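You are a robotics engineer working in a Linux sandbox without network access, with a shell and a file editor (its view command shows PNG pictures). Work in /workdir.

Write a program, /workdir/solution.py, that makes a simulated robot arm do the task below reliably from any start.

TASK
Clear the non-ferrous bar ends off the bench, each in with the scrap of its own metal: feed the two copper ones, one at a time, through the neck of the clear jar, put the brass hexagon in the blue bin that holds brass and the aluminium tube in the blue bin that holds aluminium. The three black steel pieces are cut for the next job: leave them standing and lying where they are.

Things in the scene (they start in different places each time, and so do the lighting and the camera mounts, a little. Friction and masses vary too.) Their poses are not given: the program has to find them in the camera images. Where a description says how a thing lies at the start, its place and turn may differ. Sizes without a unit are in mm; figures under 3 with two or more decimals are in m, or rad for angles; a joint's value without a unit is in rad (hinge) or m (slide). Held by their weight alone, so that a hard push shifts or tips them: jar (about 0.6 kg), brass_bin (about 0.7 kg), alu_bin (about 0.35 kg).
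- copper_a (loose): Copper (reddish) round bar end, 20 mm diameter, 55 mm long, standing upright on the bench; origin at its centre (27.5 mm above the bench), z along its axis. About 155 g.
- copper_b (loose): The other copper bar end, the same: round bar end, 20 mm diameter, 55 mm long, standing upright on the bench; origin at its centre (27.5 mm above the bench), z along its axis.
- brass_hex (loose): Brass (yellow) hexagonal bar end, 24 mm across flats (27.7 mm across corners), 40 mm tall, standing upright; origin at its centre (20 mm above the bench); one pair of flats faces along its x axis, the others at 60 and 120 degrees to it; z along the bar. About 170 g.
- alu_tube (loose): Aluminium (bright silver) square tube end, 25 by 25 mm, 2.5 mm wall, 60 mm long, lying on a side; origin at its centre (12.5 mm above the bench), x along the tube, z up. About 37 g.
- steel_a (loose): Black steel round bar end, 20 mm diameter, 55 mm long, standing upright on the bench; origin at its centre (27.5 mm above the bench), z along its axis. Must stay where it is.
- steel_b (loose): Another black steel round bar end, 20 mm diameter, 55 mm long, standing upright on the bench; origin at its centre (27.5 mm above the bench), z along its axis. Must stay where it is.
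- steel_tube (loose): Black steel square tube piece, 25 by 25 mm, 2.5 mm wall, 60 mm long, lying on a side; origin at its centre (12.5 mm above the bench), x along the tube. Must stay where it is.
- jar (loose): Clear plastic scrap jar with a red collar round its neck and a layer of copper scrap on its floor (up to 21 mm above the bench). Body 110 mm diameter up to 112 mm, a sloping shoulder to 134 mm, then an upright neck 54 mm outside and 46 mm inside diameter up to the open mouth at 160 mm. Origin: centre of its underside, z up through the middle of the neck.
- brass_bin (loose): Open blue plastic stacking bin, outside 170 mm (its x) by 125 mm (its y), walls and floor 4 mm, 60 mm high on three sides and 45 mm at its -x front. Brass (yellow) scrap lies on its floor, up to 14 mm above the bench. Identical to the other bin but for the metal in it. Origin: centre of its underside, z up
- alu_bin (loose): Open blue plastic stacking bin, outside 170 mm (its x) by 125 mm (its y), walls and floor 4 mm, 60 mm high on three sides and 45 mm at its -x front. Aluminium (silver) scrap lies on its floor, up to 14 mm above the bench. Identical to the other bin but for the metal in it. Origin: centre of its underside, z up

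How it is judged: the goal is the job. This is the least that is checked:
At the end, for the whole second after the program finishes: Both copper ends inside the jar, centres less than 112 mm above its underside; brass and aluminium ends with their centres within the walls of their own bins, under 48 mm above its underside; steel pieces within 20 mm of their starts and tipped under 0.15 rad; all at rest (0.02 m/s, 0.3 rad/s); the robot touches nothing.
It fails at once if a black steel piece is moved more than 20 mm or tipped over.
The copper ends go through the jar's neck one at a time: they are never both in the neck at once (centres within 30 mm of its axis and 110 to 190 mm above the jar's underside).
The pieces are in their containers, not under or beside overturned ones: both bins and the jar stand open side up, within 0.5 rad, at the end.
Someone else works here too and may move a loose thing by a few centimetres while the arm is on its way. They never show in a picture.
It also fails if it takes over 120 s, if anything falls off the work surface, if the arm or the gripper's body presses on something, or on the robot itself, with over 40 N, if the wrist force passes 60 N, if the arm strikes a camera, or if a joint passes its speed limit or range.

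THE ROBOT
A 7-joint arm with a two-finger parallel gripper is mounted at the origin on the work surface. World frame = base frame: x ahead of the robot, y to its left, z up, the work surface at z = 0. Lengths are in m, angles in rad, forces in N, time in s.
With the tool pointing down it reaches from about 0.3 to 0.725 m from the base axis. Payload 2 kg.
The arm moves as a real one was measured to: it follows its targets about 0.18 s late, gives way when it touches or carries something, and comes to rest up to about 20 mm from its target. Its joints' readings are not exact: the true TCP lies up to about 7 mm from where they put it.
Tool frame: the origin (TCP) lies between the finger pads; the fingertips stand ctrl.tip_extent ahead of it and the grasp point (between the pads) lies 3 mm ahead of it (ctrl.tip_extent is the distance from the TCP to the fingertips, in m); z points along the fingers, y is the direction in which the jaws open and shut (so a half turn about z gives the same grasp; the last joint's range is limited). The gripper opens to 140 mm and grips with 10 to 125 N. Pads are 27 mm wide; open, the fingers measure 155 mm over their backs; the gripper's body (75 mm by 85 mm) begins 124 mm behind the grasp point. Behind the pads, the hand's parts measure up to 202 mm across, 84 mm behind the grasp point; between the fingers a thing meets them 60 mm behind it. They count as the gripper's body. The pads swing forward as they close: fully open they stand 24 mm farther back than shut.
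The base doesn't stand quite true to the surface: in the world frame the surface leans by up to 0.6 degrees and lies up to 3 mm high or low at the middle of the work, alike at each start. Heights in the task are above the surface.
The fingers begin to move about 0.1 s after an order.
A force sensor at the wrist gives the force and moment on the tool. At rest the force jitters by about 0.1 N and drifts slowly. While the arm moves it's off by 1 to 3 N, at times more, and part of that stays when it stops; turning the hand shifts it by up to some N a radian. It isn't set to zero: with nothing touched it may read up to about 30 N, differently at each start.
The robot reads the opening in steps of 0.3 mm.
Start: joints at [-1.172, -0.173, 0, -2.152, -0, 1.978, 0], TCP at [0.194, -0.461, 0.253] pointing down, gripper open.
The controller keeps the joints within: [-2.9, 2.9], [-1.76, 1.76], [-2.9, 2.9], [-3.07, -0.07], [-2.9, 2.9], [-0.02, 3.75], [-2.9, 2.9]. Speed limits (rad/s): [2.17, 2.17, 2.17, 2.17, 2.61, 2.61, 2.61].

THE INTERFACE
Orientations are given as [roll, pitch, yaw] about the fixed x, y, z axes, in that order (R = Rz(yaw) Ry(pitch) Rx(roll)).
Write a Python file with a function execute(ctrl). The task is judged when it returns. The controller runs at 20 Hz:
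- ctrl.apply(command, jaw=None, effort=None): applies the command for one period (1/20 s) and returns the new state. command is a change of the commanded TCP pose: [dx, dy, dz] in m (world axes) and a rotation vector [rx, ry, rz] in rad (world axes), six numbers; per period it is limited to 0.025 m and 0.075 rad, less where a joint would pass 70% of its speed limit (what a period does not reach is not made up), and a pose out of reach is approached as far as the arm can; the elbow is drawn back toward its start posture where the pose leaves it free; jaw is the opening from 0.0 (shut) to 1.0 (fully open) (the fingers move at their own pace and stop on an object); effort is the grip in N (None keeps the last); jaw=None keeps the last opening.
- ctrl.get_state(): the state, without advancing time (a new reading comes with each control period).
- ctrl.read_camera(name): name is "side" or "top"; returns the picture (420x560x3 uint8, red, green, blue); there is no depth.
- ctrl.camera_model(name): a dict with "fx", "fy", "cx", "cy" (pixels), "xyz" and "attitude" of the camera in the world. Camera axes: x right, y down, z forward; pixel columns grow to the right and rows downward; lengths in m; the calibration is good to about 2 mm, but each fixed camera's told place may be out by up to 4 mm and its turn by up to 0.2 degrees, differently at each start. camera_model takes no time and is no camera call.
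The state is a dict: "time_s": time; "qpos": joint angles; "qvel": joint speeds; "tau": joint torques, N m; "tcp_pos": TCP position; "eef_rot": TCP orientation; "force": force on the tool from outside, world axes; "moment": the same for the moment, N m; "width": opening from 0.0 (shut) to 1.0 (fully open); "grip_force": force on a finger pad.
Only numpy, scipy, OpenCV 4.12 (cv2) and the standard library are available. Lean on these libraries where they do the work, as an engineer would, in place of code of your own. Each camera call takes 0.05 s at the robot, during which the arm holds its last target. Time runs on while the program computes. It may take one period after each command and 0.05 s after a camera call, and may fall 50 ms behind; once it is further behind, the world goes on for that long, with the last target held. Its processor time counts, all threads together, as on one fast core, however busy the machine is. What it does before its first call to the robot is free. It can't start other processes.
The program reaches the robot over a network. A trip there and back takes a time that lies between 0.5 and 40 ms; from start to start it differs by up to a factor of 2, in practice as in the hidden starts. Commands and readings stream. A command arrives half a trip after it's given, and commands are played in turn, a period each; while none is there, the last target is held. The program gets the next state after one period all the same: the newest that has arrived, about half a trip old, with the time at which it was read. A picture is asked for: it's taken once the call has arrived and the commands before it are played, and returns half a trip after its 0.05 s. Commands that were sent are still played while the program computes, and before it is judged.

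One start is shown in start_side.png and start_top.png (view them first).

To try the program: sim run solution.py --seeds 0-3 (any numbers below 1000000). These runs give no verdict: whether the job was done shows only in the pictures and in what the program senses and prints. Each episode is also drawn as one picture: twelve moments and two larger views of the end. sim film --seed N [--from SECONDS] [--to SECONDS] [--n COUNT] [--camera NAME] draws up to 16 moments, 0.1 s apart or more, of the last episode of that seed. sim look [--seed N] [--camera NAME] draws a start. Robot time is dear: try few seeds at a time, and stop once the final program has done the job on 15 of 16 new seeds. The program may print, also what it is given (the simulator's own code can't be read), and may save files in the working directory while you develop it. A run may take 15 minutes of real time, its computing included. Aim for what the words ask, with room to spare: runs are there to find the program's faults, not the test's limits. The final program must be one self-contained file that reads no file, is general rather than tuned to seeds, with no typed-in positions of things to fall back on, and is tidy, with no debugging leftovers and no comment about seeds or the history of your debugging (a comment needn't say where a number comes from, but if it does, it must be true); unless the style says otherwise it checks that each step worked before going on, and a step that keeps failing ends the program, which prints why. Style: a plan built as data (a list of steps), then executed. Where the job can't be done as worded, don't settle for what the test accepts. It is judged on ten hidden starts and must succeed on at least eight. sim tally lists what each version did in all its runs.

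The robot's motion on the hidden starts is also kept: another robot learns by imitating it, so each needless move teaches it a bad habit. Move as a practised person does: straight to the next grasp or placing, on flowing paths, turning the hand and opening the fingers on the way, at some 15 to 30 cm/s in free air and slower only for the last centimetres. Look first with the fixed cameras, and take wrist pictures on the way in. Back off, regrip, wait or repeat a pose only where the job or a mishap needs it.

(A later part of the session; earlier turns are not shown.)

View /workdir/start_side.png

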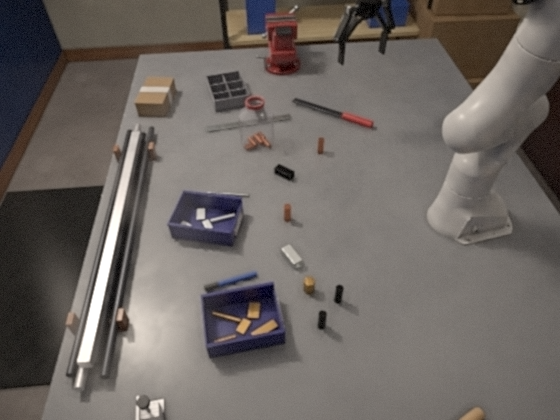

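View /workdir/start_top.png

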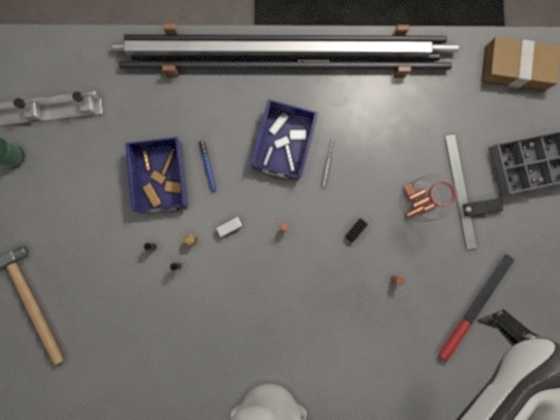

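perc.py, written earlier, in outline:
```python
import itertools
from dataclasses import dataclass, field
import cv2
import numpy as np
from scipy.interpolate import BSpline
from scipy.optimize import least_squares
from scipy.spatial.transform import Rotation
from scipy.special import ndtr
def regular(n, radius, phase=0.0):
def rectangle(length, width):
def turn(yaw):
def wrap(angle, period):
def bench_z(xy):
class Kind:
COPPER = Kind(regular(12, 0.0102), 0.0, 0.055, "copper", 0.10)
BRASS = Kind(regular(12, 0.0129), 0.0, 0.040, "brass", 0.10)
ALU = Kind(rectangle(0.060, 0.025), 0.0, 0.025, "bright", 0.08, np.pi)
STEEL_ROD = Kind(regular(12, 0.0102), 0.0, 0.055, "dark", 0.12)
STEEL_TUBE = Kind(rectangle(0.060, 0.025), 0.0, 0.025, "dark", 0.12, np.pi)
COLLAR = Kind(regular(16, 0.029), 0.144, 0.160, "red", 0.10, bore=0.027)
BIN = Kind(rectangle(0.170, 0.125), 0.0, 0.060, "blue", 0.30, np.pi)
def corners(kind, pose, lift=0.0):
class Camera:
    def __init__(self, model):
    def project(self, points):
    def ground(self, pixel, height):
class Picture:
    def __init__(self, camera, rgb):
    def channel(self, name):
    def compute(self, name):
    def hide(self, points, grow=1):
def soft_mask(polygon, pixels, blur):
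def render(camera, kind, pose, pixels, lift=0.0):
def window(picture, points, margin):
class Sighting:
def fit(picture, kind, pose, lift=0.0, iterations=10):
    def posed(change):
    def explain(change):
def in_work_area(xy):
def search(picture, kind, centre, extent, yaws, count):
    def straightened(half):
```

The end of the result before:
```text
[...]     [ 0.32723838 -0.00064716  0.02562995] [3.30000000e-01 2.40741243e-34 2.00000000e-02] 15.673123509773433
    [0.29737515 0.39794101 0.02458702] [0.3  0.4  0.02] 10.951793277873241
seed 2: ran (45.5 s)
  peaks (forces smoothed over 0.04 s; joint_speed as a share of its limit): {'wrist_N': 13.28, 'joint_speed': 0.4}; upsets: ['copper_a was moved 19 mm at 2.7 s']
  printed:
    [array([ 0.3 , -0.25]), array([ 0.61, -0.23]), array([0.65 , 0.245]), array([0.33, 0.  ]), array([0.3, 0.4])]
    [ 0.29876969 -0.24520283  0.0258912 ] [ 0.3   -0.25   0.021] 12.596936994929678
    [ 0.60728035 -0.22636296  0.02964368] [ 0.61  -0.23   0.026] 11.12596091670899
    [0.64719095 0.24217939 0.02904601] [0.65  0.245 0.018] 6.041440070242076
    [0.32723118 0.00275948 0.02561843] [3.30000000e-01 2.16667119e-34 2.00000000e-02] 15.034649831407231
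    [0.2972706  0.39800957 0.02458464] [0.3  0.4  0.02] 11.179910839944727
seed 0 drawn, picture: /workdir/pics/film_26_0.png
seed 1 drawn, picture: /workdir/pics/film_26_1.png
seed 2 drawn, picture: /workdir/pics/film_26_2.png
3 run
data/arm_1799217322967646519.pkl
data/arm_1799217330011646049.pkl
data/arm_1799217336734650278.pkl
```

```bash
cd /workdir; python3 -c "import matplotlib" ; cat > t3.py <<'E'
import pickle,glob,numpy as np,cv2
np.set_printoptions(precision=1,suppress=True,linewidth=200)
cams,log,pics,im=pickle.load(open(sorted(glob.glob('data/arm_*'))[-1],'rb'))
for i,(c,y,s,j) in enumerate(log[:260]):
    if i%2==0: print('%.3f'%s['time_s'],c*1e3,(s['tcp_pos']-c)*1e3,np.degrees([(s['eef_rot'][0])%(2*np.pi)-np.pi,s['eef_rot'][1],s['eef_rot'][2]-y]),s['force']-log[0][2]['force'],'%.1f'%(s['width']*140),j)
for n,im,a,b in pics[:6]: print(n,a['time_s'],b['time_s'])
t=[p[1] for p in pics if p[0]=='top'];s=[p[1] for p in pics if p[0]=='side']
idx=[1,4,7,10,13,6]
cv2.imwrite('f.png',np.vstack([np.hstack([x[i] for i in idx[k:k+3]]) for k in (0,3) for x in (t,s)])[...,::-1])
E
python3 t3.py
```

View /workdir/f.png

```text
0.100 [ 194.4 -460.2  253. ] [-0.6  0.3 -1.3] [-0.   0.2  0.1] [0. 0. 0.] 139.9 0.36
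0.200 [ 197.4 -454.3  252.9] [-3.6 -5.7 -1.3] [-0.   0.2  0.4] [-0.1 -0.2 -0.3] 130.0 0.36
0.300 [ 202.9 -443.2  252.7] [ -8.7 -16.   -1.7] [-0.   0.3  1.2] [-0.6 -0.4  0. ] 105.2 0.36
0.400 [ 210.6 -428.   252.5] [-13.6 -27.7  -3.3] [-0.1  0.5  1.9] [-1.  -0.9 -0.4] 80.1 0.36
0.500 [ 219.8 -409.6  252.3] [-17.  -37.7  -5.1] [-0.2  0.8  2.5] [-0.6 -1.3 -0.2] 55.2 0.36
0.600 [ 230.2 -388.9  252. ] [-18.6 -44.9  -6. ] [-0.5  0.9  3. ] [-1.  -0.7 -0.1] 50.3 0.36
0.700 [ 241.3 -366.8  251.7] [-18.5 -49.2  -5.7] [-0.6  0.9  3.4] [ 0.6 -0.4  0.4] 50.3 0.36
0.800 [ 252.7 -344.2  251.3] [-17.3 -50.8  -4.8] [-0.7  0.8  3.6] [-0.4 -0.5  1.3] 50.3 0.36
0.900 [ 263.8 -322.1  251. ] [-15.7 -50.3  -3.9] [-0.7  0.6  3.7] [ 0.6 -1.   0.5] 50.3 0.36
1.000 [ 274.2 -301.4  250.7] [-13.9 -48.   -3.3] [-0.6  0.4  3.7] [0.1 0.4 1. ] 50.3 0.36
1.100 [ 283.4 -283.   250.5] [-11.8 -44.   -3.1] [-0.6  0.2  3.5] [ 0.3 -0.1  0.5] 50.3 0.36
1.200 [ 291.1 -267.8  250.3] [ -9.6 -38.   -3.2] [-0.6  0.1  3.2] [-0.5  0.1  0. ] 50.3 0.36
1.300 [ 296.6 -256.7  250.1] [ -6.9 -30.6  -3.3] [-0.7 -0.1  2.8] [ 0.4 -0.4 -0.2] 50.3 0.36
1.400 [ 299.6 -250.8  250. ] [ -3.5 -21.7  -3.3] [-0.7 -0.2  2.3] [ 0.8  0.  -0.7] 50.3 0.36
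1.500 [ 300. -250.  250.] [  0.2 -12.3  -3.4] [-0.7 -0.4  1.6] [ 0.7  0.4 -0.3] 50.3 None
1.600 [ 300. -250.  250.] [ 1.8 -7.1 -3.5] [-0.7 -0.5  1.2] [0.2 0.7 0.1] 50.3 None
1.700 [ 300. -250.  250.] [ 2.2 -5.2 -3.7] [-0.8 -0.5  1. ] [-0.1 -0.   0.1] 50.3 None
1.800 [ 300. -250.  250.] [ 2.2 -4.8 -4. ] [-0.7 -0.5  0.9] [-0.2 -0.2 -0. ] 50.3 None
1.900 [ 300. -250.  250.] [ 2.2 -4.5 -4. ] [-0.6 -0.4  0.7] [-0.3 -0.3  0.2] 50.3 None
2.000 [ 300. -250.  250.] [ 2.5 -4.  -3.9] [-0.4 -0.3  0.7] [-0.3 -0.  -0.1] 50.3 None
2.208 [ 300.  -250.   248.9] [ 3.6 -2.4 -2.5] [-0.1 -0.   0.6] [-0.2 -0.   0.1] 50.3 0.36
2.308 [ 300.  -250.   240.4] [ 3.8 -1.8  5.9] [-0.   0.   0.6] [-0.  -0.3  0.6] 50.3 0.36
2.408 [ 300. -250.  225.] [ 2.8 -0.2 19.2] [-0.1  0.3  0.5] [-0.1  0.   1.1] 50.3 0.36
2.508 [ 300.  -250.   204.5] [ 0.8  2.1 33.1] [-0.2  0.6  0.5] [ 0.  -0.   1.6] 50.3 0.36
2.608 [ 300.  -250.   180.6] [ 0.2  2.8 43.7] [-0.1  0.5  0.4] [-0.3  0.4  1.5] 50.3 0.36
2.708 [ 300. -250.  155.] [ 0.2  3.1 49.4] [0.  0.5 0.4] [-0.2  0.5  0.7] 50.3 0.36
2.808 [ 300.  -250.   129.4] [ 0.   3.4 50.4] [0.1 0.5 0.3] [-0.8 -0.2 -0.4] 50.3 0.36
2.908 [ 300.  -250.   105.5] [-0.6  3.8 47.9] [0.1 0.5 0.3] [-0.7  0.6 -0.4] 50.3 0.36
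3.008 [ 300. -250.   85.] [-1.4  4.2 42.5] [0.  0.5 0.3] [-0.4 -0.3 -0. ] 50.3 0.36
3.108 [ 300.  -250.    69.6] [-2.2  4.7 34.3] [-0.   0.6  0.3] [ 0.1  0.3 -0.4] 50.3 0.36
3.208 [ 300.  -250.    61.1] [-2.9  5.3 22.7] [-0.1  0.7  0.3] [-0.3 -0.6 -0.6] 50.3 0.36
3.308 [ 300. -250.   60.] [-3.3  5.9  8.8] [-0.2  0.9  0.3] [ 0.2 -0.7 -0.6] 50.3 None
3.408 [ 300. -250.   60.] [-3.5  6.4 -0. ] [-0.4  1.2  0.3] [-0.   0.1 -0.5] 50.3 None
3.508 [ 300. -250.   60.] [-3.5  6.6 -3.3] [-0.4  1.3  0.3] [ 0.1 -0.1 -0.2] 50.3 None
3.608 [ 300. -250.   60.] [-3.3  6.5 -3.4] [-0.4  1.3  0.3] [-0.2 -0.2  0.3] 50.3 None
3.708 [ 300. -250.   60.] [-3.   6.5 -3.3] [-0.3  1.3  0.3] [-0.  -0.1  0.4] 50.3 None
3.808 [ 300. -250.   60.] [-2.8  6.5 -3.2] [-0.3  1.2  0.3] [-0.  -0.1  0.3] 50.3 None
4.008 [ 300. -250.   60.] [-2.8  6.5 -3.1] [-0.3  1.2  0.3] [ 0.1 -0.1  0.3] 50.3 0.0
4.108 [ 300. -250.   60.] [-2.8  6.5 -3.1] [-0.3  1.2  0.3] [ 0.  -0.1  0.2] 40.5 0.0
4.208 [ 300. -250.   60.] [-2.8  6.5 -3.1] [-0.3  1.2  0.3] [-0.1 -0.1  0.4] 15.6 0.0
4.308 [ 300. -250.   60.] [-2.8  6.4 -3. ] [-0.3  1.2  0.3] [-0.1 -0.2  0.3] 0.0 0.0
4.408 [ 300. -250.   60.] [-2.8  6.4 -3. ] [-0.3  1.2  0.3] [-0.  -0.2  0.4] 0.0 0.0
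4.508 [ 300. -250.   60.] [-2.8  6.4 -3. ] [-0.3  1.2  0.3] [-0.  -0.1  0.4] 0.0 0.0
4.608 [ 300. -250.   60.] [-2.8  6.4 -2.9] [-0.3  1.2  0.3] [-0.  -0.2  0.5] 0.0 0.0
4.708 [ 300. -250.   59.] [-2.8  6.4 -1.9] [-0.3  1.2  0.3] [-0.  -0.2  0.5] 0.0 None
4.808 [ 300. -250.   57.] [-2.7  6.3  0.1] [-0.3  1.2  0.3] [0.1 0.1 0.2] 0.0 None
4.908 [ 300. -250.   55.] [-2.4  6.   2.3] [-0.3  1.1  0.3] [ 0.  -0.2  0.3] 0.0 None
5.008 [ 300. -250.   53.] [-2.   5.5  4.1] [-0.2  1.1  0.3] [-0.  -0.2  0.2] 0.0 None
5.108 [ 300. -250.   51.] [-1.6  5.2  5.1] [-0.2  1.   0.3] [ 0.1 -0.3  0.1] 0.0 None
5.208 [ 300. -250.   49.] [-1.4  5.   5.3] [-0.2  1.   0.3] [-0.1 -0.3  0.1] 0.0 None
5.308 [ 300. -250.   47.] [-1.4  5.   5.1] [-0.2  1.   0.3] [-0.2  0.1 -0.1] 0.0 None
5.408 [ 300. -250.   45.] [-1.4  5.   4.9] [-0.2  1.   0.3] [-0.4  0.3  0.2] 0.0 None
5.508 [ 300. -250.   43.] [-1.4  5.   4.8] [-0.2  1.   0.3] [-0.6 -0.1  0.3] 0.0 None
5.608 [ 300. -250.   41.] [-1.4  5.   4.7] [-0.2  1.1  0.3] [-0.2  0.1  0.3] 0.0 None
5.708 [ 300. -250.   39.] [-1.4  5.   4.7] [-0.2  1.1  0.3] [ 0.2 -0.2  0.4] 0.0 None
5.808 [ 300. -250.   37.] [-1.3  4.9  4.8] [-0.2  1.1  0.3] [-0.  -0.   0.1] 0.0 None
5.908 [ 300. -250.   35.] [-1.3  4.9  4.8] [-0.2  1.   0.3] [-0.  -0.3  0.5] 0.0 None
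6.008 [ 300. -250.   33.] [-1.3  4.9  4.8] [-0.2  1.1  0.3] [-0.2 -0.1  0.3] 0.0 None
6.108 [ 300. -250.   31.] [-1.3  4.9  4.8] [-0.2  1.   0.3] [-0.1  0.   0.3] 0.0 None
6.208 [ 300. -250.   29.] [-1.3  4.9  4.8] [-0.2  1.   0.3] [-0.1 -0.   0.2] 0.0 None
6.308 [ 300. -250.   27.] [-1.3  4.9  4.8] [-0.2  1.   0.3] [ 0.1 -0.   0.1] 0.0 None
6.408 [ 300. -250.   25.] [-1.3  4.8  4.9] [-0.2  1.   0.3] [-0.1 -0.3  0.1] 0.0 None
6.508 [ 300. -250.   23.] [-1.3  4.8  4.8] [-0.2  1.   0.3] [-0.1 -0.2  0.3] 0.0 None
6.608 [ 300. -250.   21.] [-1.2  4.8  4.9] [-0.2  1.   0.3] [-2.   2.7 13.1] 0.0 None
6.808 [ 300.  -250.    24.6] [-1.1  4.8  1.4] [-0.2  1.   0.2] [-2.3  1.8  8.8] -0.0 None
6.908 [ 300.  -250.    34.6] [-1.1  4.8 -8.6] [-0.2  1.   0.2] [-2.2  1.7  6.5] -0.0 None
7.008 [ 300.  -250.    49.9] [ -0.9   4.6 -23.6] [-0.2  1.   0.2] [ 0.  -0.1 -0.2] -0.0 None
7.108 [ 300.  -250.    69.4] [  0.3   3.5 -39.9] [-0.   0.8  0.2] [ 0.1  0.1 -0.7] -0.0 None
7.208 [ 300. -250.   92.] [  1.    2.9 -52.5] [-0.1  0.9  0.2] [ 0.   0.2 -1.2] -0.0 None
7.308 [ 300.  -250.   116.5] [  2.1   1.8 -59.2] [-0.3  1.   0.3] [-0.  -0.3 -0.8] -0.0 None
7.408 [ 300.  -250.   141.9] [  3.6   0.5 -60.9] [-0.3  0.9  0.3] [ 0.  -1.  -0.9] -0.0 None
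7.508 [ 300.  -250.   166.9] [  4.5  -0.3 -59.1] [-0.2  0.8  0.3] [ 1.  -0.3 -0.7] -0.0 None
7.608 [ 300.  -250.   190.6] [  4.8  -0.5 -55.3] [-0.1  0.6  0.3] [ 0.5 -0.6  1.4] -0.0 None
7.708 [ 300.  -250.   211.8] [  4.7  -0.1 -49.9] [0.1 0.4 0.3] [-0.1 -0.4 -0.1] -0.0 None
7.808 [ 300.  -250.   229.3] [  4.4   0.4 -43. ] [0.2 0.3 0.3] [-0.9 -0.5  1. ] -0.0 None
7.908 [ 300.  -250.   242.1] [  4.2   0.9 -34.5] [0.4 0.2 0.3] [-0.9 -0.6  1. ] -0.0 None
8.008 [ 300.  -250.   249.1] [  4.2   1.2 -24.2] [0.5 0.1 0.3] [-0.2  0.1  1.5] -0.0 None
8.108 [ 300.5 -250.   250. ] [  3.8   1.1 -12.9] [ 0.6 -0.   0.2] [0.6 0.  2. ] -0.0 0.36
8.208 [ 304.5 -249.7  250. ] [ 0.2  0.6 -6.6] [ 0.7 -0.1 -0.8] [-0.5 -0.1  0.8] 9.8 0.36
8.308 [ 312.1 -249.2  250. ] [-6.5  0.2 -5.1] [ 0.7 -0.2 -2.6] [-0.5 -0.1  0. ] 35.0 0.36
8.408 [ 323.  -248.5  250. ] [-15.    1.4  -5. ] [ 0.6 -0.2 -4.8] [-0.4 -0.3  0.1] 50.3 0.36
8.508 [ 336.6 -247.6  250. ] [-23.1   3.3  -4.5] [ 0.6 -0.2 -6.6] [-0.7 -0.3 -0.1] 50.3 0.36
8.608 [ 352.7 -246.6  250. ] [-30.2   4.9  -3.6] [ 0.6 -0.2 -8.1] [-0.5 -0.2 -0.7] 50.3 0.36
8.708 [ 370.7 -245.4  250. ] [-36.3   6.   -2.7] [ 0.6 -0.  -9.3] [-0.2 -0.1 -0.6] 50.3 0.36
8.808 [ 390.4 -244.2  250. ] [-41.5   6.8  -1.9] [  0.5   0.1 -10.3] [-0.5 -0.5  0.4] 50.3 0.36
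8.908 [ 411.2 -242.8  250. ] [-45.7   7.2  -1.4] [  0.5   0.3 -11.1] [-1.   0.   0.5] 50.3 0.36
9.008 [ 432.9 -241.4  250. ] [-48.8   7.3  -1. ] [  0.6   0.4 -11.7] [-1.5  0.3  0.4] 50.3 0.36
9.108 [ 455. -240.  250.] [-50.7   7.   -0.8] [  0.6   0.4 -12. ] [-0.6 -0.5  0.2] 50.3 0.36
9.208 [ 477.1 -238.6  250. ] [-51.3   6.6  -0.9] [  0.7   0.3 -12.2] [ 0.7  0.1 -1.3] 50.3 0.36
9.308 [ 498.8 -237.2  250. ] [-50.5   6.2  -1.1] [  0.7   0.2 -12.2] [ 0.3 -0.   0.4] 50.3 0.36
9.408 [ 519.6 -235.8  250. ] [-48.3   5.6  -1.5] [  0.7  -0.1 -11.9] [0.1 1.  0.7] 50.3 0.36
9.508 [ 539.3 -234.6  250. ] [-44.7   4.9  -2.1] [  0.7  -0.5 -11.4] [-0.6 -1.1 -0.6] 50.3 0.36
9.608 [ 557.3 -233.4  250. ] [-40.2   4.2  -2.8] [  0.7  -0.9 -10.7] [ 0.3 -1.  -0.2] 50.3 0.36
9.708 [ 573.4 -232.4  250. ] [-36.2   4.1  -3.6] [ 0.6 -1.  -9.9] [ 1.3 -0.9  0.1] 50.3 0.36
9.808 [ 587.  -231.5  250. ] [-31.9   4.2  -4.1] [ 0.5 -1.  -8.8] [ 0.5 -0.5 -0.7] 50.3 0.36
9.908 [ 597.9 -230.8  250. ] [-26.8   4.4  -4.4] [ 0.5 -1.  -7.5] [ 0.4 -0.4  0.2] 50.3 0.36
10.008 [ 605.5 -230.3  250. ] [-20.8   4.5  -4.7] [ 0.4 -0.9 -6. ] [-0.3  0.8  1. ] 50.3 0.36
10.108 [ 609.5 -230.   250. ] [-13.9   4.5  -5. ] [ 0.4 -0.9 -4.4] [ 0.6 -0.2  0.1] 50.3 0.36
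10.208 [ 610. -230.  250.] [-6.4  4.4 -5.5] [ 0.4 -0.9 -2.6] [0.3 0.1 0.1] 50.3 None
10.308 [ 610. -230.  250.] [-1.6  4.3 -6. ] [ 0.5 -0.8 -1.6] [ 0.6  0.1 -0.1] 50.3 None
10.408 [ 610. -230.  250.] [ 0.4  4.1 -6.2] [ 0.5 -0.8 -1.2] [0.  0.2 0.1] 50.3 None
10.508 [ 610. -230.  250.] [ 1.   3.9 -5.9] [ 0.5 -0.8 -1.1] [-0.   0.2  0.1] 50.3 None
10.608 [ 610. -230.  250.] [ 1.1  4.  -5.3] [ 0.5 -0.8 -1. ] [-0.1  0.1  0.1] 50.3 None
10.708 [ 610. -230.  250.] [ 1.3  4.2 -5. ] [ 0.5 -0.8 -0.9] [0.1 0.4 0.1] 50.3 None
10.917 [ 610.  -230.   248.9] [ 1.4  4.7 -3.8] [ 0.5 -0.8 -0.9] [-0.1  0.1  0.3] 50.3 0.36
11.017 [ 610.  -230.   240.4] [1.4 4.8 4.6] [ 0.5 -0.8 -0.9] [-0.1  0.2  0.3] 50.3 0.36
11.117 [ 610. -230.  225.] [ 1.2  4.7 18.6] [ 0.5 -0.7 -0.9] [-0.5  0.4  1.1] 50.3 0.36
11.217 [ 610.  -230.   204.5] [-0.3  5.  33.1] [ 0.7 -0.2 -0.9] [-0.2  0.4  2.2] 50.3 0.36
11.317 [ 610.  -230.   180.6] [-0.6  5.1 43.6] [ 0.8  0.1 -0.9] [-0.8  0.1  1.9] 50.3 0.36
11.417 [ 610. -230.  155.] [ 0.   4.9 48.5] [ 0.8  0.2 -0.9] [0.6 0.4 1.7] 50.3 0.36
11.517 [ 610.  -230.   129.4] [ 0.4  4.9 48.4] [ 0.9  0.3 -0.9] [0.2 0.1 0.1] 50.3 0.36
11.617 [ 610.  -230.   105.5] [ 0.1  5.2 44.6] [ 1.   0.4 -0.9] [ 0.4  0.5 -0.4] 50.3 0.36
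11.717 [ 610. -230.   85.] [-0.5  5.6 38.2] [ 1.1  0.5 -1. ] [0.4 1.  0.4] 50.3 0.36
11.817 [ 610.  -230.    69.6] [-1.3  6.1 29.2] [ 1.2  0.6 -1. ] [ 0.2 -0.1  0.2] 50.3 0.36
11.917 [ 610.  -230.    61.1] [-2.   6.4 17.4] [ 1.2  0.7 -1. ] [ 0.1  0.4 -0.4] 50.3 0.36
12.017 [ 610. -230.   60.] [-2.6  6.6  3.8] [ 1.2  0.8 -1. ] [-0.3  0.3 -1.1] 50.3 None
12.117 [ 610. -230.   60.] [-2.8  6.6 -4.1] [ 1.2  0.8 -1. ] [ 0.   0.3 -1.4] 50.3 None
12.217 [ 610. -230.   60.] [-2.6  6.4 -5.7] [ 1.2  0.8 -1. ] [-0.1  0.3  0.1] 50.3 None
12.317 [ 610. -230.   60.] [-2.1  6.1 -5.6] [ 1.1  0.8 -1. ] [-0.1  0.3  0.4] 50.3 None
12.417 [ 610. -230.   60.] [-2.   6.  -5.5] [ 1.1  0.7 -0.9] [0.1 0.3 0.3] 50.3 None
12.517 [ 610. -230.   60.] [-2.   5.8 -5.6] [ 1.1  0.8 -0.9] [0.1 0.1 0.1] 50.3 None
12.717 [ 610. -230.   60.] [-2.1  5.6 -5.6] [ 1.   0.8 -0.9] [0.  0.2 0.3] 50.3 0.0
12.817 [ 610. -230.   60.] [-2.1  5.5 -5.6] [ 1.   0.8 -0.9] [-0.   0.2  0.2] 40.5 0.0
12.917 [ 610. -230.   60.] [-2.2  5.3 -5.6] [ 0.9  0.8 -0.9] [-0.2  0.3  0.2] 15.6 0.0
13.017 [ 610. -230.   60.] [-2.2  5.2 -5.6] [ 0.9  0.8 -0.9] [0.  0.1 0.2] 0.0 0.0
13.117 [ 610. -230.   60.] [-2.3  5.1 -5.6] [ 0.9  0.8 -0.9] [-0.   0.3  0.2] 0.0 0.0
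13.217 [ 610. -230.   60.] [-2.3  5.  -5.7] [ 0.8  0.8 -0.9] [-0.1  0.2  0.2] 0.0 0.0
13.317 [ 610. -230.   60.] [-2.3  4.9 -5.7] [ 0.8  0.8 -0.8] [0.  0.3 0.2] 0.0 0.0
13.417 [ 610. -230.   59.] [-2.4  4.8 -4.6] [ 0.8  0.8 -0.8] [-0.1  0.2  0.2] 0.0 None
13.517 [ 610. -230.   57.] [-2.4  4.6 -2.7] [ 0.8  0.8 -0.8] [-0.1  0.2  0.2] 0.0 None
top 2.05 2.1
side 2.1 2.1583
top 3.8583 3.9083
side 3.9083 3.9583
top 6.6083 6.6583
side 6.6583 6.7083
Traceback (most recent call last):
  File "<string>", line 1, in <module>
    import matplotlib
ModuleNotFoundError: No module named 'matplotlib'
```

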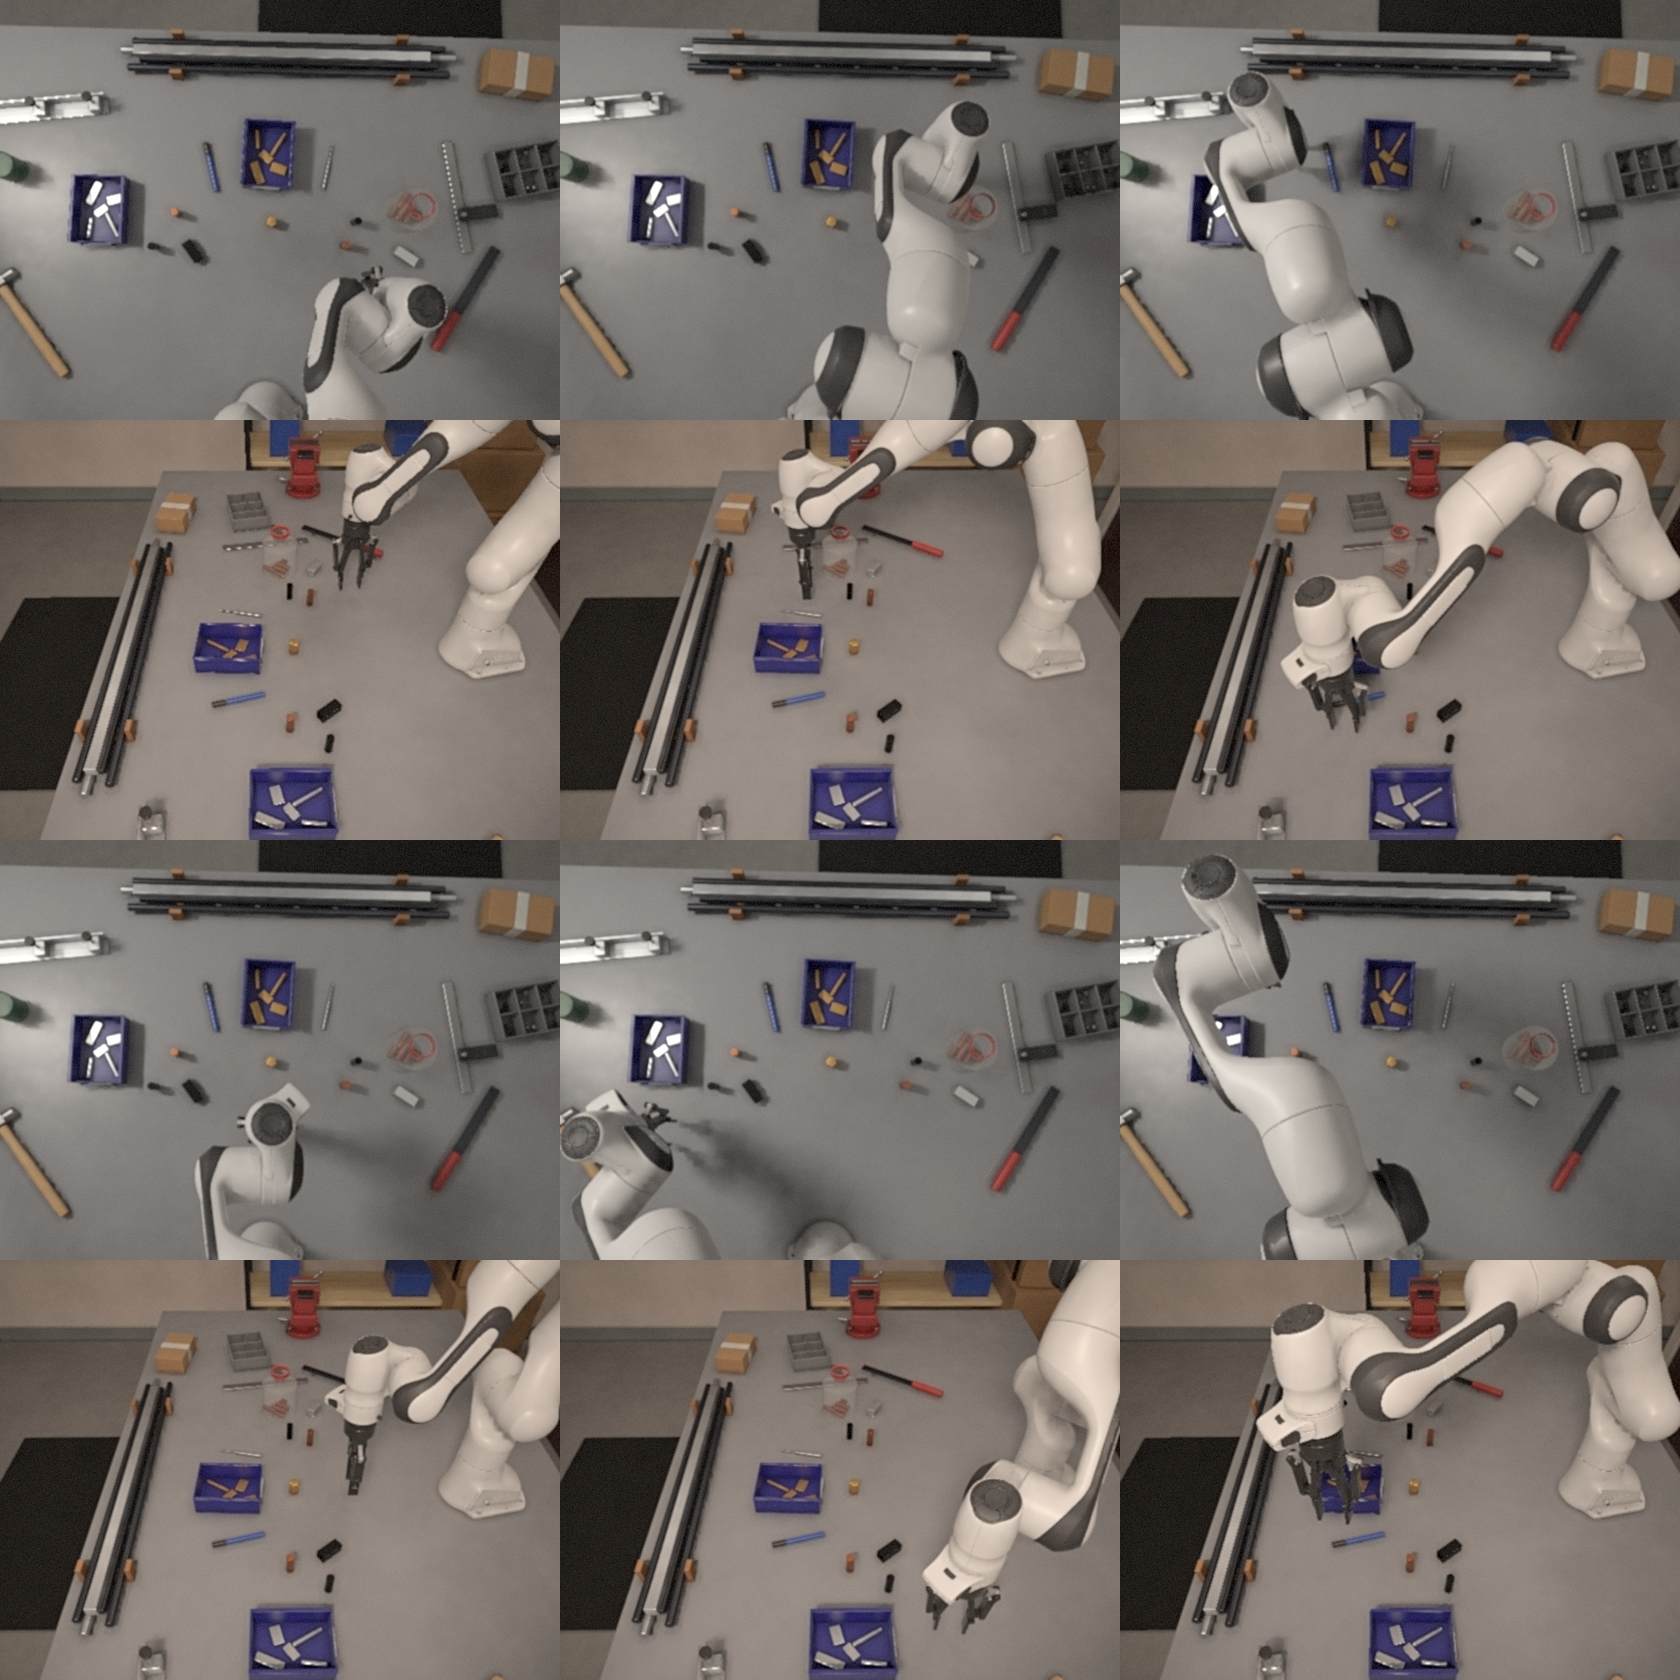

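```bash
cd /workdir; cat > t4.py <<'E'
import pickle,glob
from perc import *
from scipy.signal import lfilter
np.set_printoptions(precision=3,suppress=True,linewidth=200)
DH=[(0,.333,0),(0,0,-1),(0,.316,1),(.0825,0,1),(-.0825,.384,-1),(0,0,1),(.088,0,1)]
def frames(q):
    T=np.eye(4);out=[]
    for (a,d,al),th in zip(DH,q):
        A=np.eye(4);A[:3,:3]=Rotation.from_euler('XZ',[al*np.pi/2,th]).as_matrix();A[:3,3]=[a,-np.sin(al*np.pi/2)*d,np.cos(al*np.pi/2)*d]
        T=T@A;out.append(T)
    return out
tiles=[];big=[]
for f in sorted(glob.glob('data/arm_*')):
    cams,log,pics,im=pickle.load(open(f,'rb'))
    c=np.array([l[0] for l in log]);p=np.array([l[2]['tcp_pos'] for l in log])
    def pred(a):
        u=c-c[0]; u=(1-a[2])*u+a[2]*np.vstack([u[:1],u[:-1]])
        return lfilter([1-a[0]-a[1]],[1,-a[0],-a[1]],u,axis=0)+c[0]
    r=least_squares(lambda a:(np.diff(pred(a)-p,axis=0)).ravel(),[.7,0,.5]);print(r.x,(pred(r.x)-p).std(0), np.diff(pred(r.x)-p,axis=0).std(0))
    s=log[0][2];T=frames(s['qpos'])[-1];print(np.linalg.inv(T)@np.append(s['tcp_pos'],1), T[:3,:3].T@Rotation.from_euler('xyz',s['eef_rot']).as_matrix())
    for n,im,a,b in pics:
        if n!='side':continue
        cam=Camera(cams[n]);R=Rotation.from_euler('xyz',b['eef_rot']).as_matrix();w=b['width']*.14
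        back=.1*(1-np.sqrt(1-((w/2-.005)/.1)**2))
        u=cam.project(b['tcp_pos']).astype(int); Z=5
        o=u-[32,62]
        t=cv2.warpAffine(im,np.array([[Z,0,-o[0]*Z],[0,Z,-o[1]*Z]],float),(64*Z,80*Z),flags=cv2.INTER_CUBIC)
        t=(255*(t/255)**.6).astype(np.uint8)
        def box(x,y0,y1,h0,h1):
            P=np.array([[i,j,.022-k] for i in(-x,x) for j in(y0,y1) for k in(h0,h1)])@R.T+b['tcp_pos']
            cv2.polylines(t,[cv2.convexHull(((cam.project(P)-o)*Z).astype(np.int32))],True,(0,255,0),1)
        for sg in(-1,1):
            box(.0135,sg*w/2,sg*(w/2+.0075),back,back+.065)
            box(.0135,sg*(w/2+.04),sg*(w/2+.045),back+.09,back+.11)
        box(.0375,-.0425,.0425,.143,.2)
        tiles.append(t)
tiles=tiles[:1]+tiles[1:]
sel=[tiles[i] for i in (0,1,2,3,4,5,7,8,10,11,13,16,22,24,25,26,28,29,31,32)]
cv2.imwrite('f.png',np.vstack([np.hstack(sel[i:i+5]) for i in range(0,20,5)])[...,::-1])
E
python3 t4.py
```

View /workdir/f.png

```text
[ 1.467 -0.59   1.778] [0.004 0.003 0.003] [0.    0.    0.001]
[ 0.    -0.     0.329  1.   ] [[ 1.  0. -0.]
 [-0.  1. -0.]
 [ 0.  0.  1.]]
[ 1.478 -0.599  1.806] [0.004 0.004 0.003] [0.    0.    0.001]
[ 0.    -0.     0.329  1.   ] [[ 1. -0. -0.]
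 [ 0.  1. -0.]
 [ 0.  0.  1.]]
[ 1.488 -0.609  1.825] [0.004 0.004 0.003] [0.    0.    0.001]
[-0.    -0.     0.329  1.   ] [[ 1.  0.  0.]
 [-0.  1. -0.]
 [-0.  0.  1.]]
```

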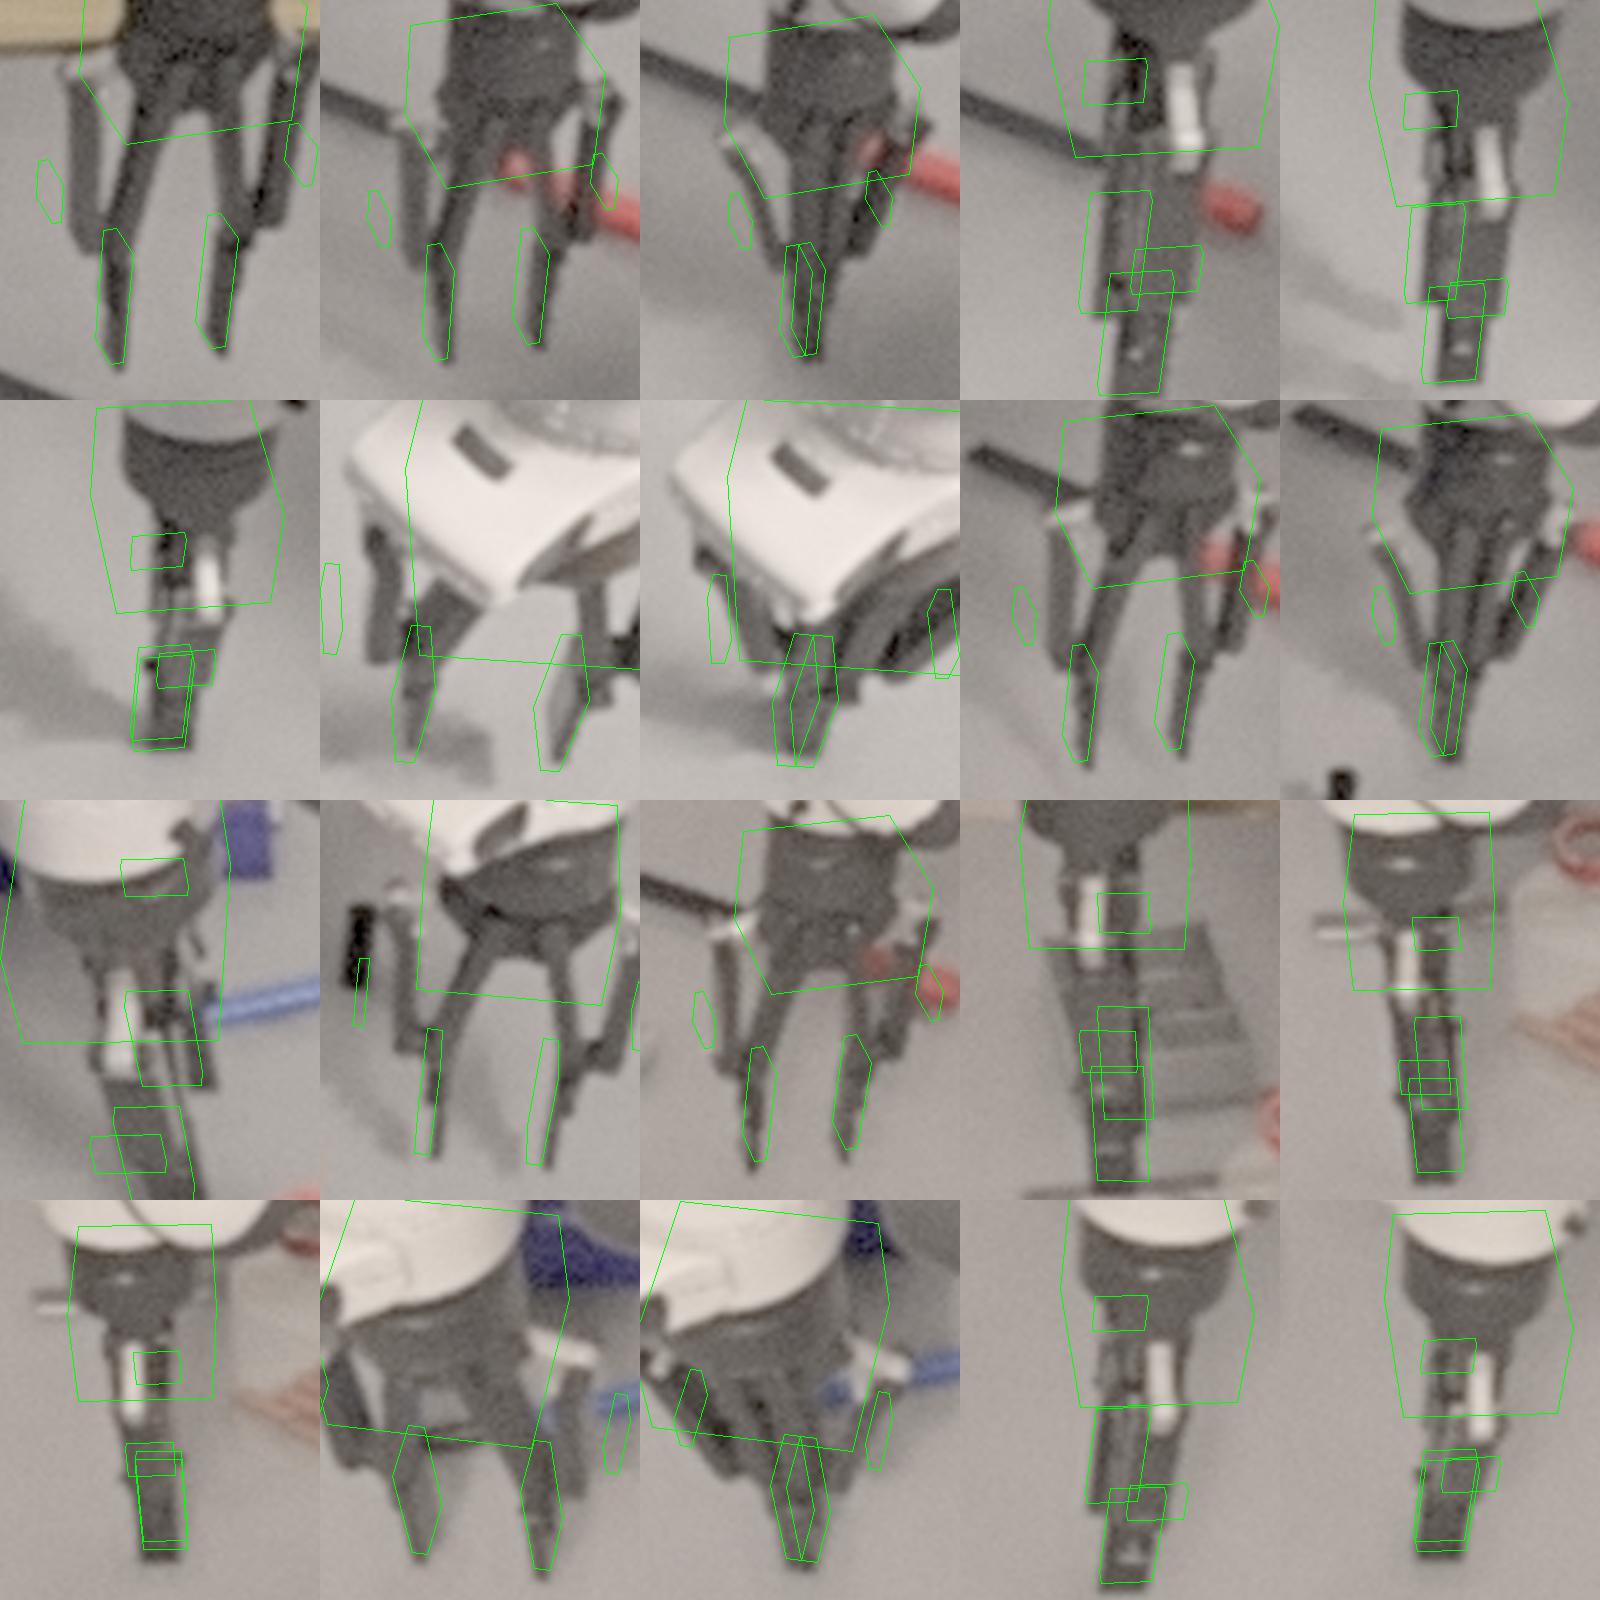

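```bash
cd /workdir; cat > t5.py <<'E'
import pickle,glob
from perc import *
np.set_printoptions(precision=2,suppress=True,linewidth=200)
HEX=Kind(regular(6,0.01386,np.pi/6),0,.04,'brass',.1,np.pi/3)
def cost(P,pose,chan,blur,Z=4):
    l,t,r,b=win
    im=P.camera.project(corners(HEX,pose)); im=(im-[l,t]+.5)*Z-.5
    c=corners(HEX,pose); faces=[list(range(6,12))]
    for i in range(6):
        j=(i+1)%6; mid=(c[i]+c[j])/2
        if (mid[:2]-pose[:2])@(P.camera.xyz[:2]-mid[:2])>0: faces.append([i,j,j+6,i+6])
    B=[]
    for f in faces:
        m=np.zeros(((b-t)*Z,(r-l)*Z),np.uint8);cv2.fillConvexPoly(m,np.round(im[f]*16).astype(np.int32),255,cv2.LINE_8,4)
        B.append(cv2.GaussianBlur(cv2.resize(m.astype(np.float32)/255,None,fx=1/Z,fy=1/Z,interpolation=cv2.INTER_AREA),(0,0),blur).ravel())
    B=np.column_stack(B+[np.ones(len(B[0]))]); y=chan[t:b,l:r].ravel()
    return ((B@np.linalg.solve(B.T@B+.01*np.eye(B.shape[1]),B.T@y)-y)**2).sum()/(y.var()*len(y))
A=np.arange(12)*np.pi/36
out=[];tiles=[]
for s in range(20):
    d=pickle.load(open('data/s%d.pkl'%s,'rb'));row=[]
    P=Picture(Camera(d['top_m']),d['top'][0]);S=Picture(Camera(d['side_m']),d['side'][0])
    for x in find_all(P,BIN,2)[:2]: P.hide(corners(BIN,x.pose))
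    p=find_all(P,BRASS,1)[0].pose;tl=[]
    for V,n in ((P,'top'),(S,'side')):
        q=fit(V,BRASS,p).pose; win=window(V,corners(BRASS,q),3)
        for chan,bl in ((V.r-V.b,1.3),((V.r+V.g+V.b)/3,.7),(V.b,.8),(V.r,.8)):
            c=np.array([cost(V,np.array([*q[:2],a]),chan,bl) for a in A])
            z=-(c*np.exp(6j*A)).mean(); row.append(np.degrees(np.angle(z))/6%60)
        u=V.camera.project([*q[:2],.025]).astype(int)
        tl.append(cv2.resize(d[n][0][u[1]-12:u[1]+13,u[0]-12:u[0]+13],None,fx=7,fy=7,interpolation=cv2.INTER_CUBIC))
    tiles.append(np.vstack(tl))
    print(s,np.array(row).round())
cv2.imwrite('f.png',np.vstack([np.hstack(tiles[:10]),np.hstack(tiles[10:])])[...,::-1])
E
OMP_NUM_THREADS=1 python3 t5.py
cat > t6.py <<'E'
import pickle,glob,perc
from perc import *
np.set_printoptions(precision=4,suppress=True,linewidth=200)
SCRAP=Kind(regular(12,0.055),0,0.021,'',0)
rows=[];J=[]
for s in range(20):
    d=pickle.load(open('data/s%d.pkl'%s,'rb'))
    P=Picture(Camera(d['top_m']),d['top'][0]);S=Picture(Camera(d['side_m']),d['side'][0])
    for kind,n in ((BIN,2),(COLLAR,1),(COPPER,2),(BRASS,1),(STEEL_TUBE,1)):
        f=find_all(P,kind,n)[:n]
        for x in f:
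            y=fit(S,kind,x.pose)
            if y.match>.9 or kind is COLLAR:
                h=(kind.top+kind.bottom)/2; g=(S.camera.xyz[:2]-x.pose[:2])/(S.camera.xyz[2]-h)-(P.camera.xyz[:2]-x.pose[:2])/(P.camera.xyz[2]-h)
                rows.append([s,[BIN.channel,'red','copper','brass','dark'].index(kind.channel),*x.pose[:2],*(y.pose-x.pose)[:2],-(y.pose-x.pose)[1]/g[1],x.match,y.match])
        for x in f:
            if kind is BIN: P.hide(corners(BIN,x.pose))
            if kind is COLLAR: P.hide(corners(SCRAP,x.pose))
r=np.array(rows)
for k in range(5):
    a=r[r[:,1]==k];X=np.c_[np.ones(len(a)),a[:,2]-.5,a[:,3]]
    print(k,len(a),'z',np.linalg.lstsq(X,a[:,6])[0],'dx',np.linalg.lstsq(X,a[:,4])[0],a[:,6].std(),a[:,7:].min(0))
a=r;X=np.c_[np.eye(20)[r[:,0].astype(int)],a[:,2]-.5,a[:,3],r[:,1]==0,r[:,1]==1,r[:,1]==3,r[:,1]==4];c=np.linalg.lstsq(X,a[:,6])[0];print(c[:20].mean(),c[:20].std(),c[20:],(X@c-a[:,6]).std())
for f in sorted(glob.glob('data/arm_*')):
    cams,log,pics,im=pickle.load(open(f,'rb'))
    c=np.array([l[0] for l in log]);p=np.array([l[2]['tcp_pos'] for l in log]);dc=np.diff(c,axis=0);dp=np.diff(p,axis=0)
    from scipy.optimize import nnls
    X=np.stack([dc[10-k:len(dc)-k].ravel() for k in range(10)],1);w=nnls(X,dp[10:].ravel())[0];print(w,w.sum(),w@np.arange(10))
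E
OMP_NUM_THREADS=1 python3 t6.py
```

View /workdir/f.png

```text
0 [47. 18. 19. 18. 54. 51. 21. 52.]
1 [ 1. 32. 46. 29. 24. 16. 16. 14.]
2 [55. 55. 57. 54. 28. 35. 31. 39.]
3 [29. 43. 43. 44. 22. 30. 30. 32.]
4 [48. 36. 35. 37. 15. 37. 36. 38.]
5 [31.  5.  4.  6. 18.  9. 12.  6.]
6 [58. 22. 21. 21. 19. 36. 36. 37.]
7 [28. 37. 39. 37. 20. 35. 34. 37.]
8 [51. 49. 44. 51. 21. 35. 32. 37.]
9 [ 5. 10. 12.  8. 14. 11. 12.  9.]
10 [26. 31. 30. 32. 32. 25. 24. 23.]
11 [28. 30. 30. 29. 12. 46. 48. 46.]
12 [29. 30. 30. 29. 25.  9. 11.  6.]
13 [ 4.  9. 12.  6. 18. 56. 57. 55.]
14 [53.  0.  1.  0. 24.  3.  3. 14.]
15 [48. 32. 55. 33. 30. 58. 58. 57.]
16 [37. 29. 31. 28. 18. 31. 29. 33.]
17 [32. 28. 30. 27. 27. 17. 19. 15.]
18 [13.  7.  5.  7. 23. 42. 37. 44.]
19 [37. 19. 19. 18. 30. 38. 35. 42.]
0 36 z [ 0.0049 -0.0035  0.0141] dx [ 0.0005 -0.0149  0.0014] 0.006153285833352683 [0.5974 0.9017]
1 20 z [ 0.0021  0.0426 -0.0038] dx [-0.0033  0.0258 -0.0044] 0.0046614913397452044 [0.6173 0.8861]
2 39 z [ 0.0034 -0.001  -0.0075] dx [ 0.0008  0.0032 -0.0038] 0.005533387265515832 [0.9798 0.9097]
3 20 z [ 0.0019  0.0092 -0.0104] dx [-0.0003 -0.0217  0.0076] 0.005139236620457711 [0.9733 0.9122]
4 12 z [-0.0006 -0.0331 -0.0146] dx [ 0.0019 -0.0027 -0.0042] 0.005616260861683157 [0.8644 0.9045]
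0.00327923556636578 0.004880556713035262 [ 0.0028  0.0003  0.0019  0.0033 -0.0012 -0.0035] 0.0025030009619624507
[0.     0.     0.1254 0.169  0.1193 0.4007 0.1894 0.     0.     0.    ] 1.0037658021443883 4.374693049339047
[0.     0.     0.0954 0.1872 0.1393 0.404  0.1763 0.     0.     0.    ] 1.0022522753025473 4.387596946959765
[0.     0.     0.0884 0.1981 0.1296 0.4628 0.1282 0.     0.     0.    ] 1.0072090721803115 4.373065571760403
```

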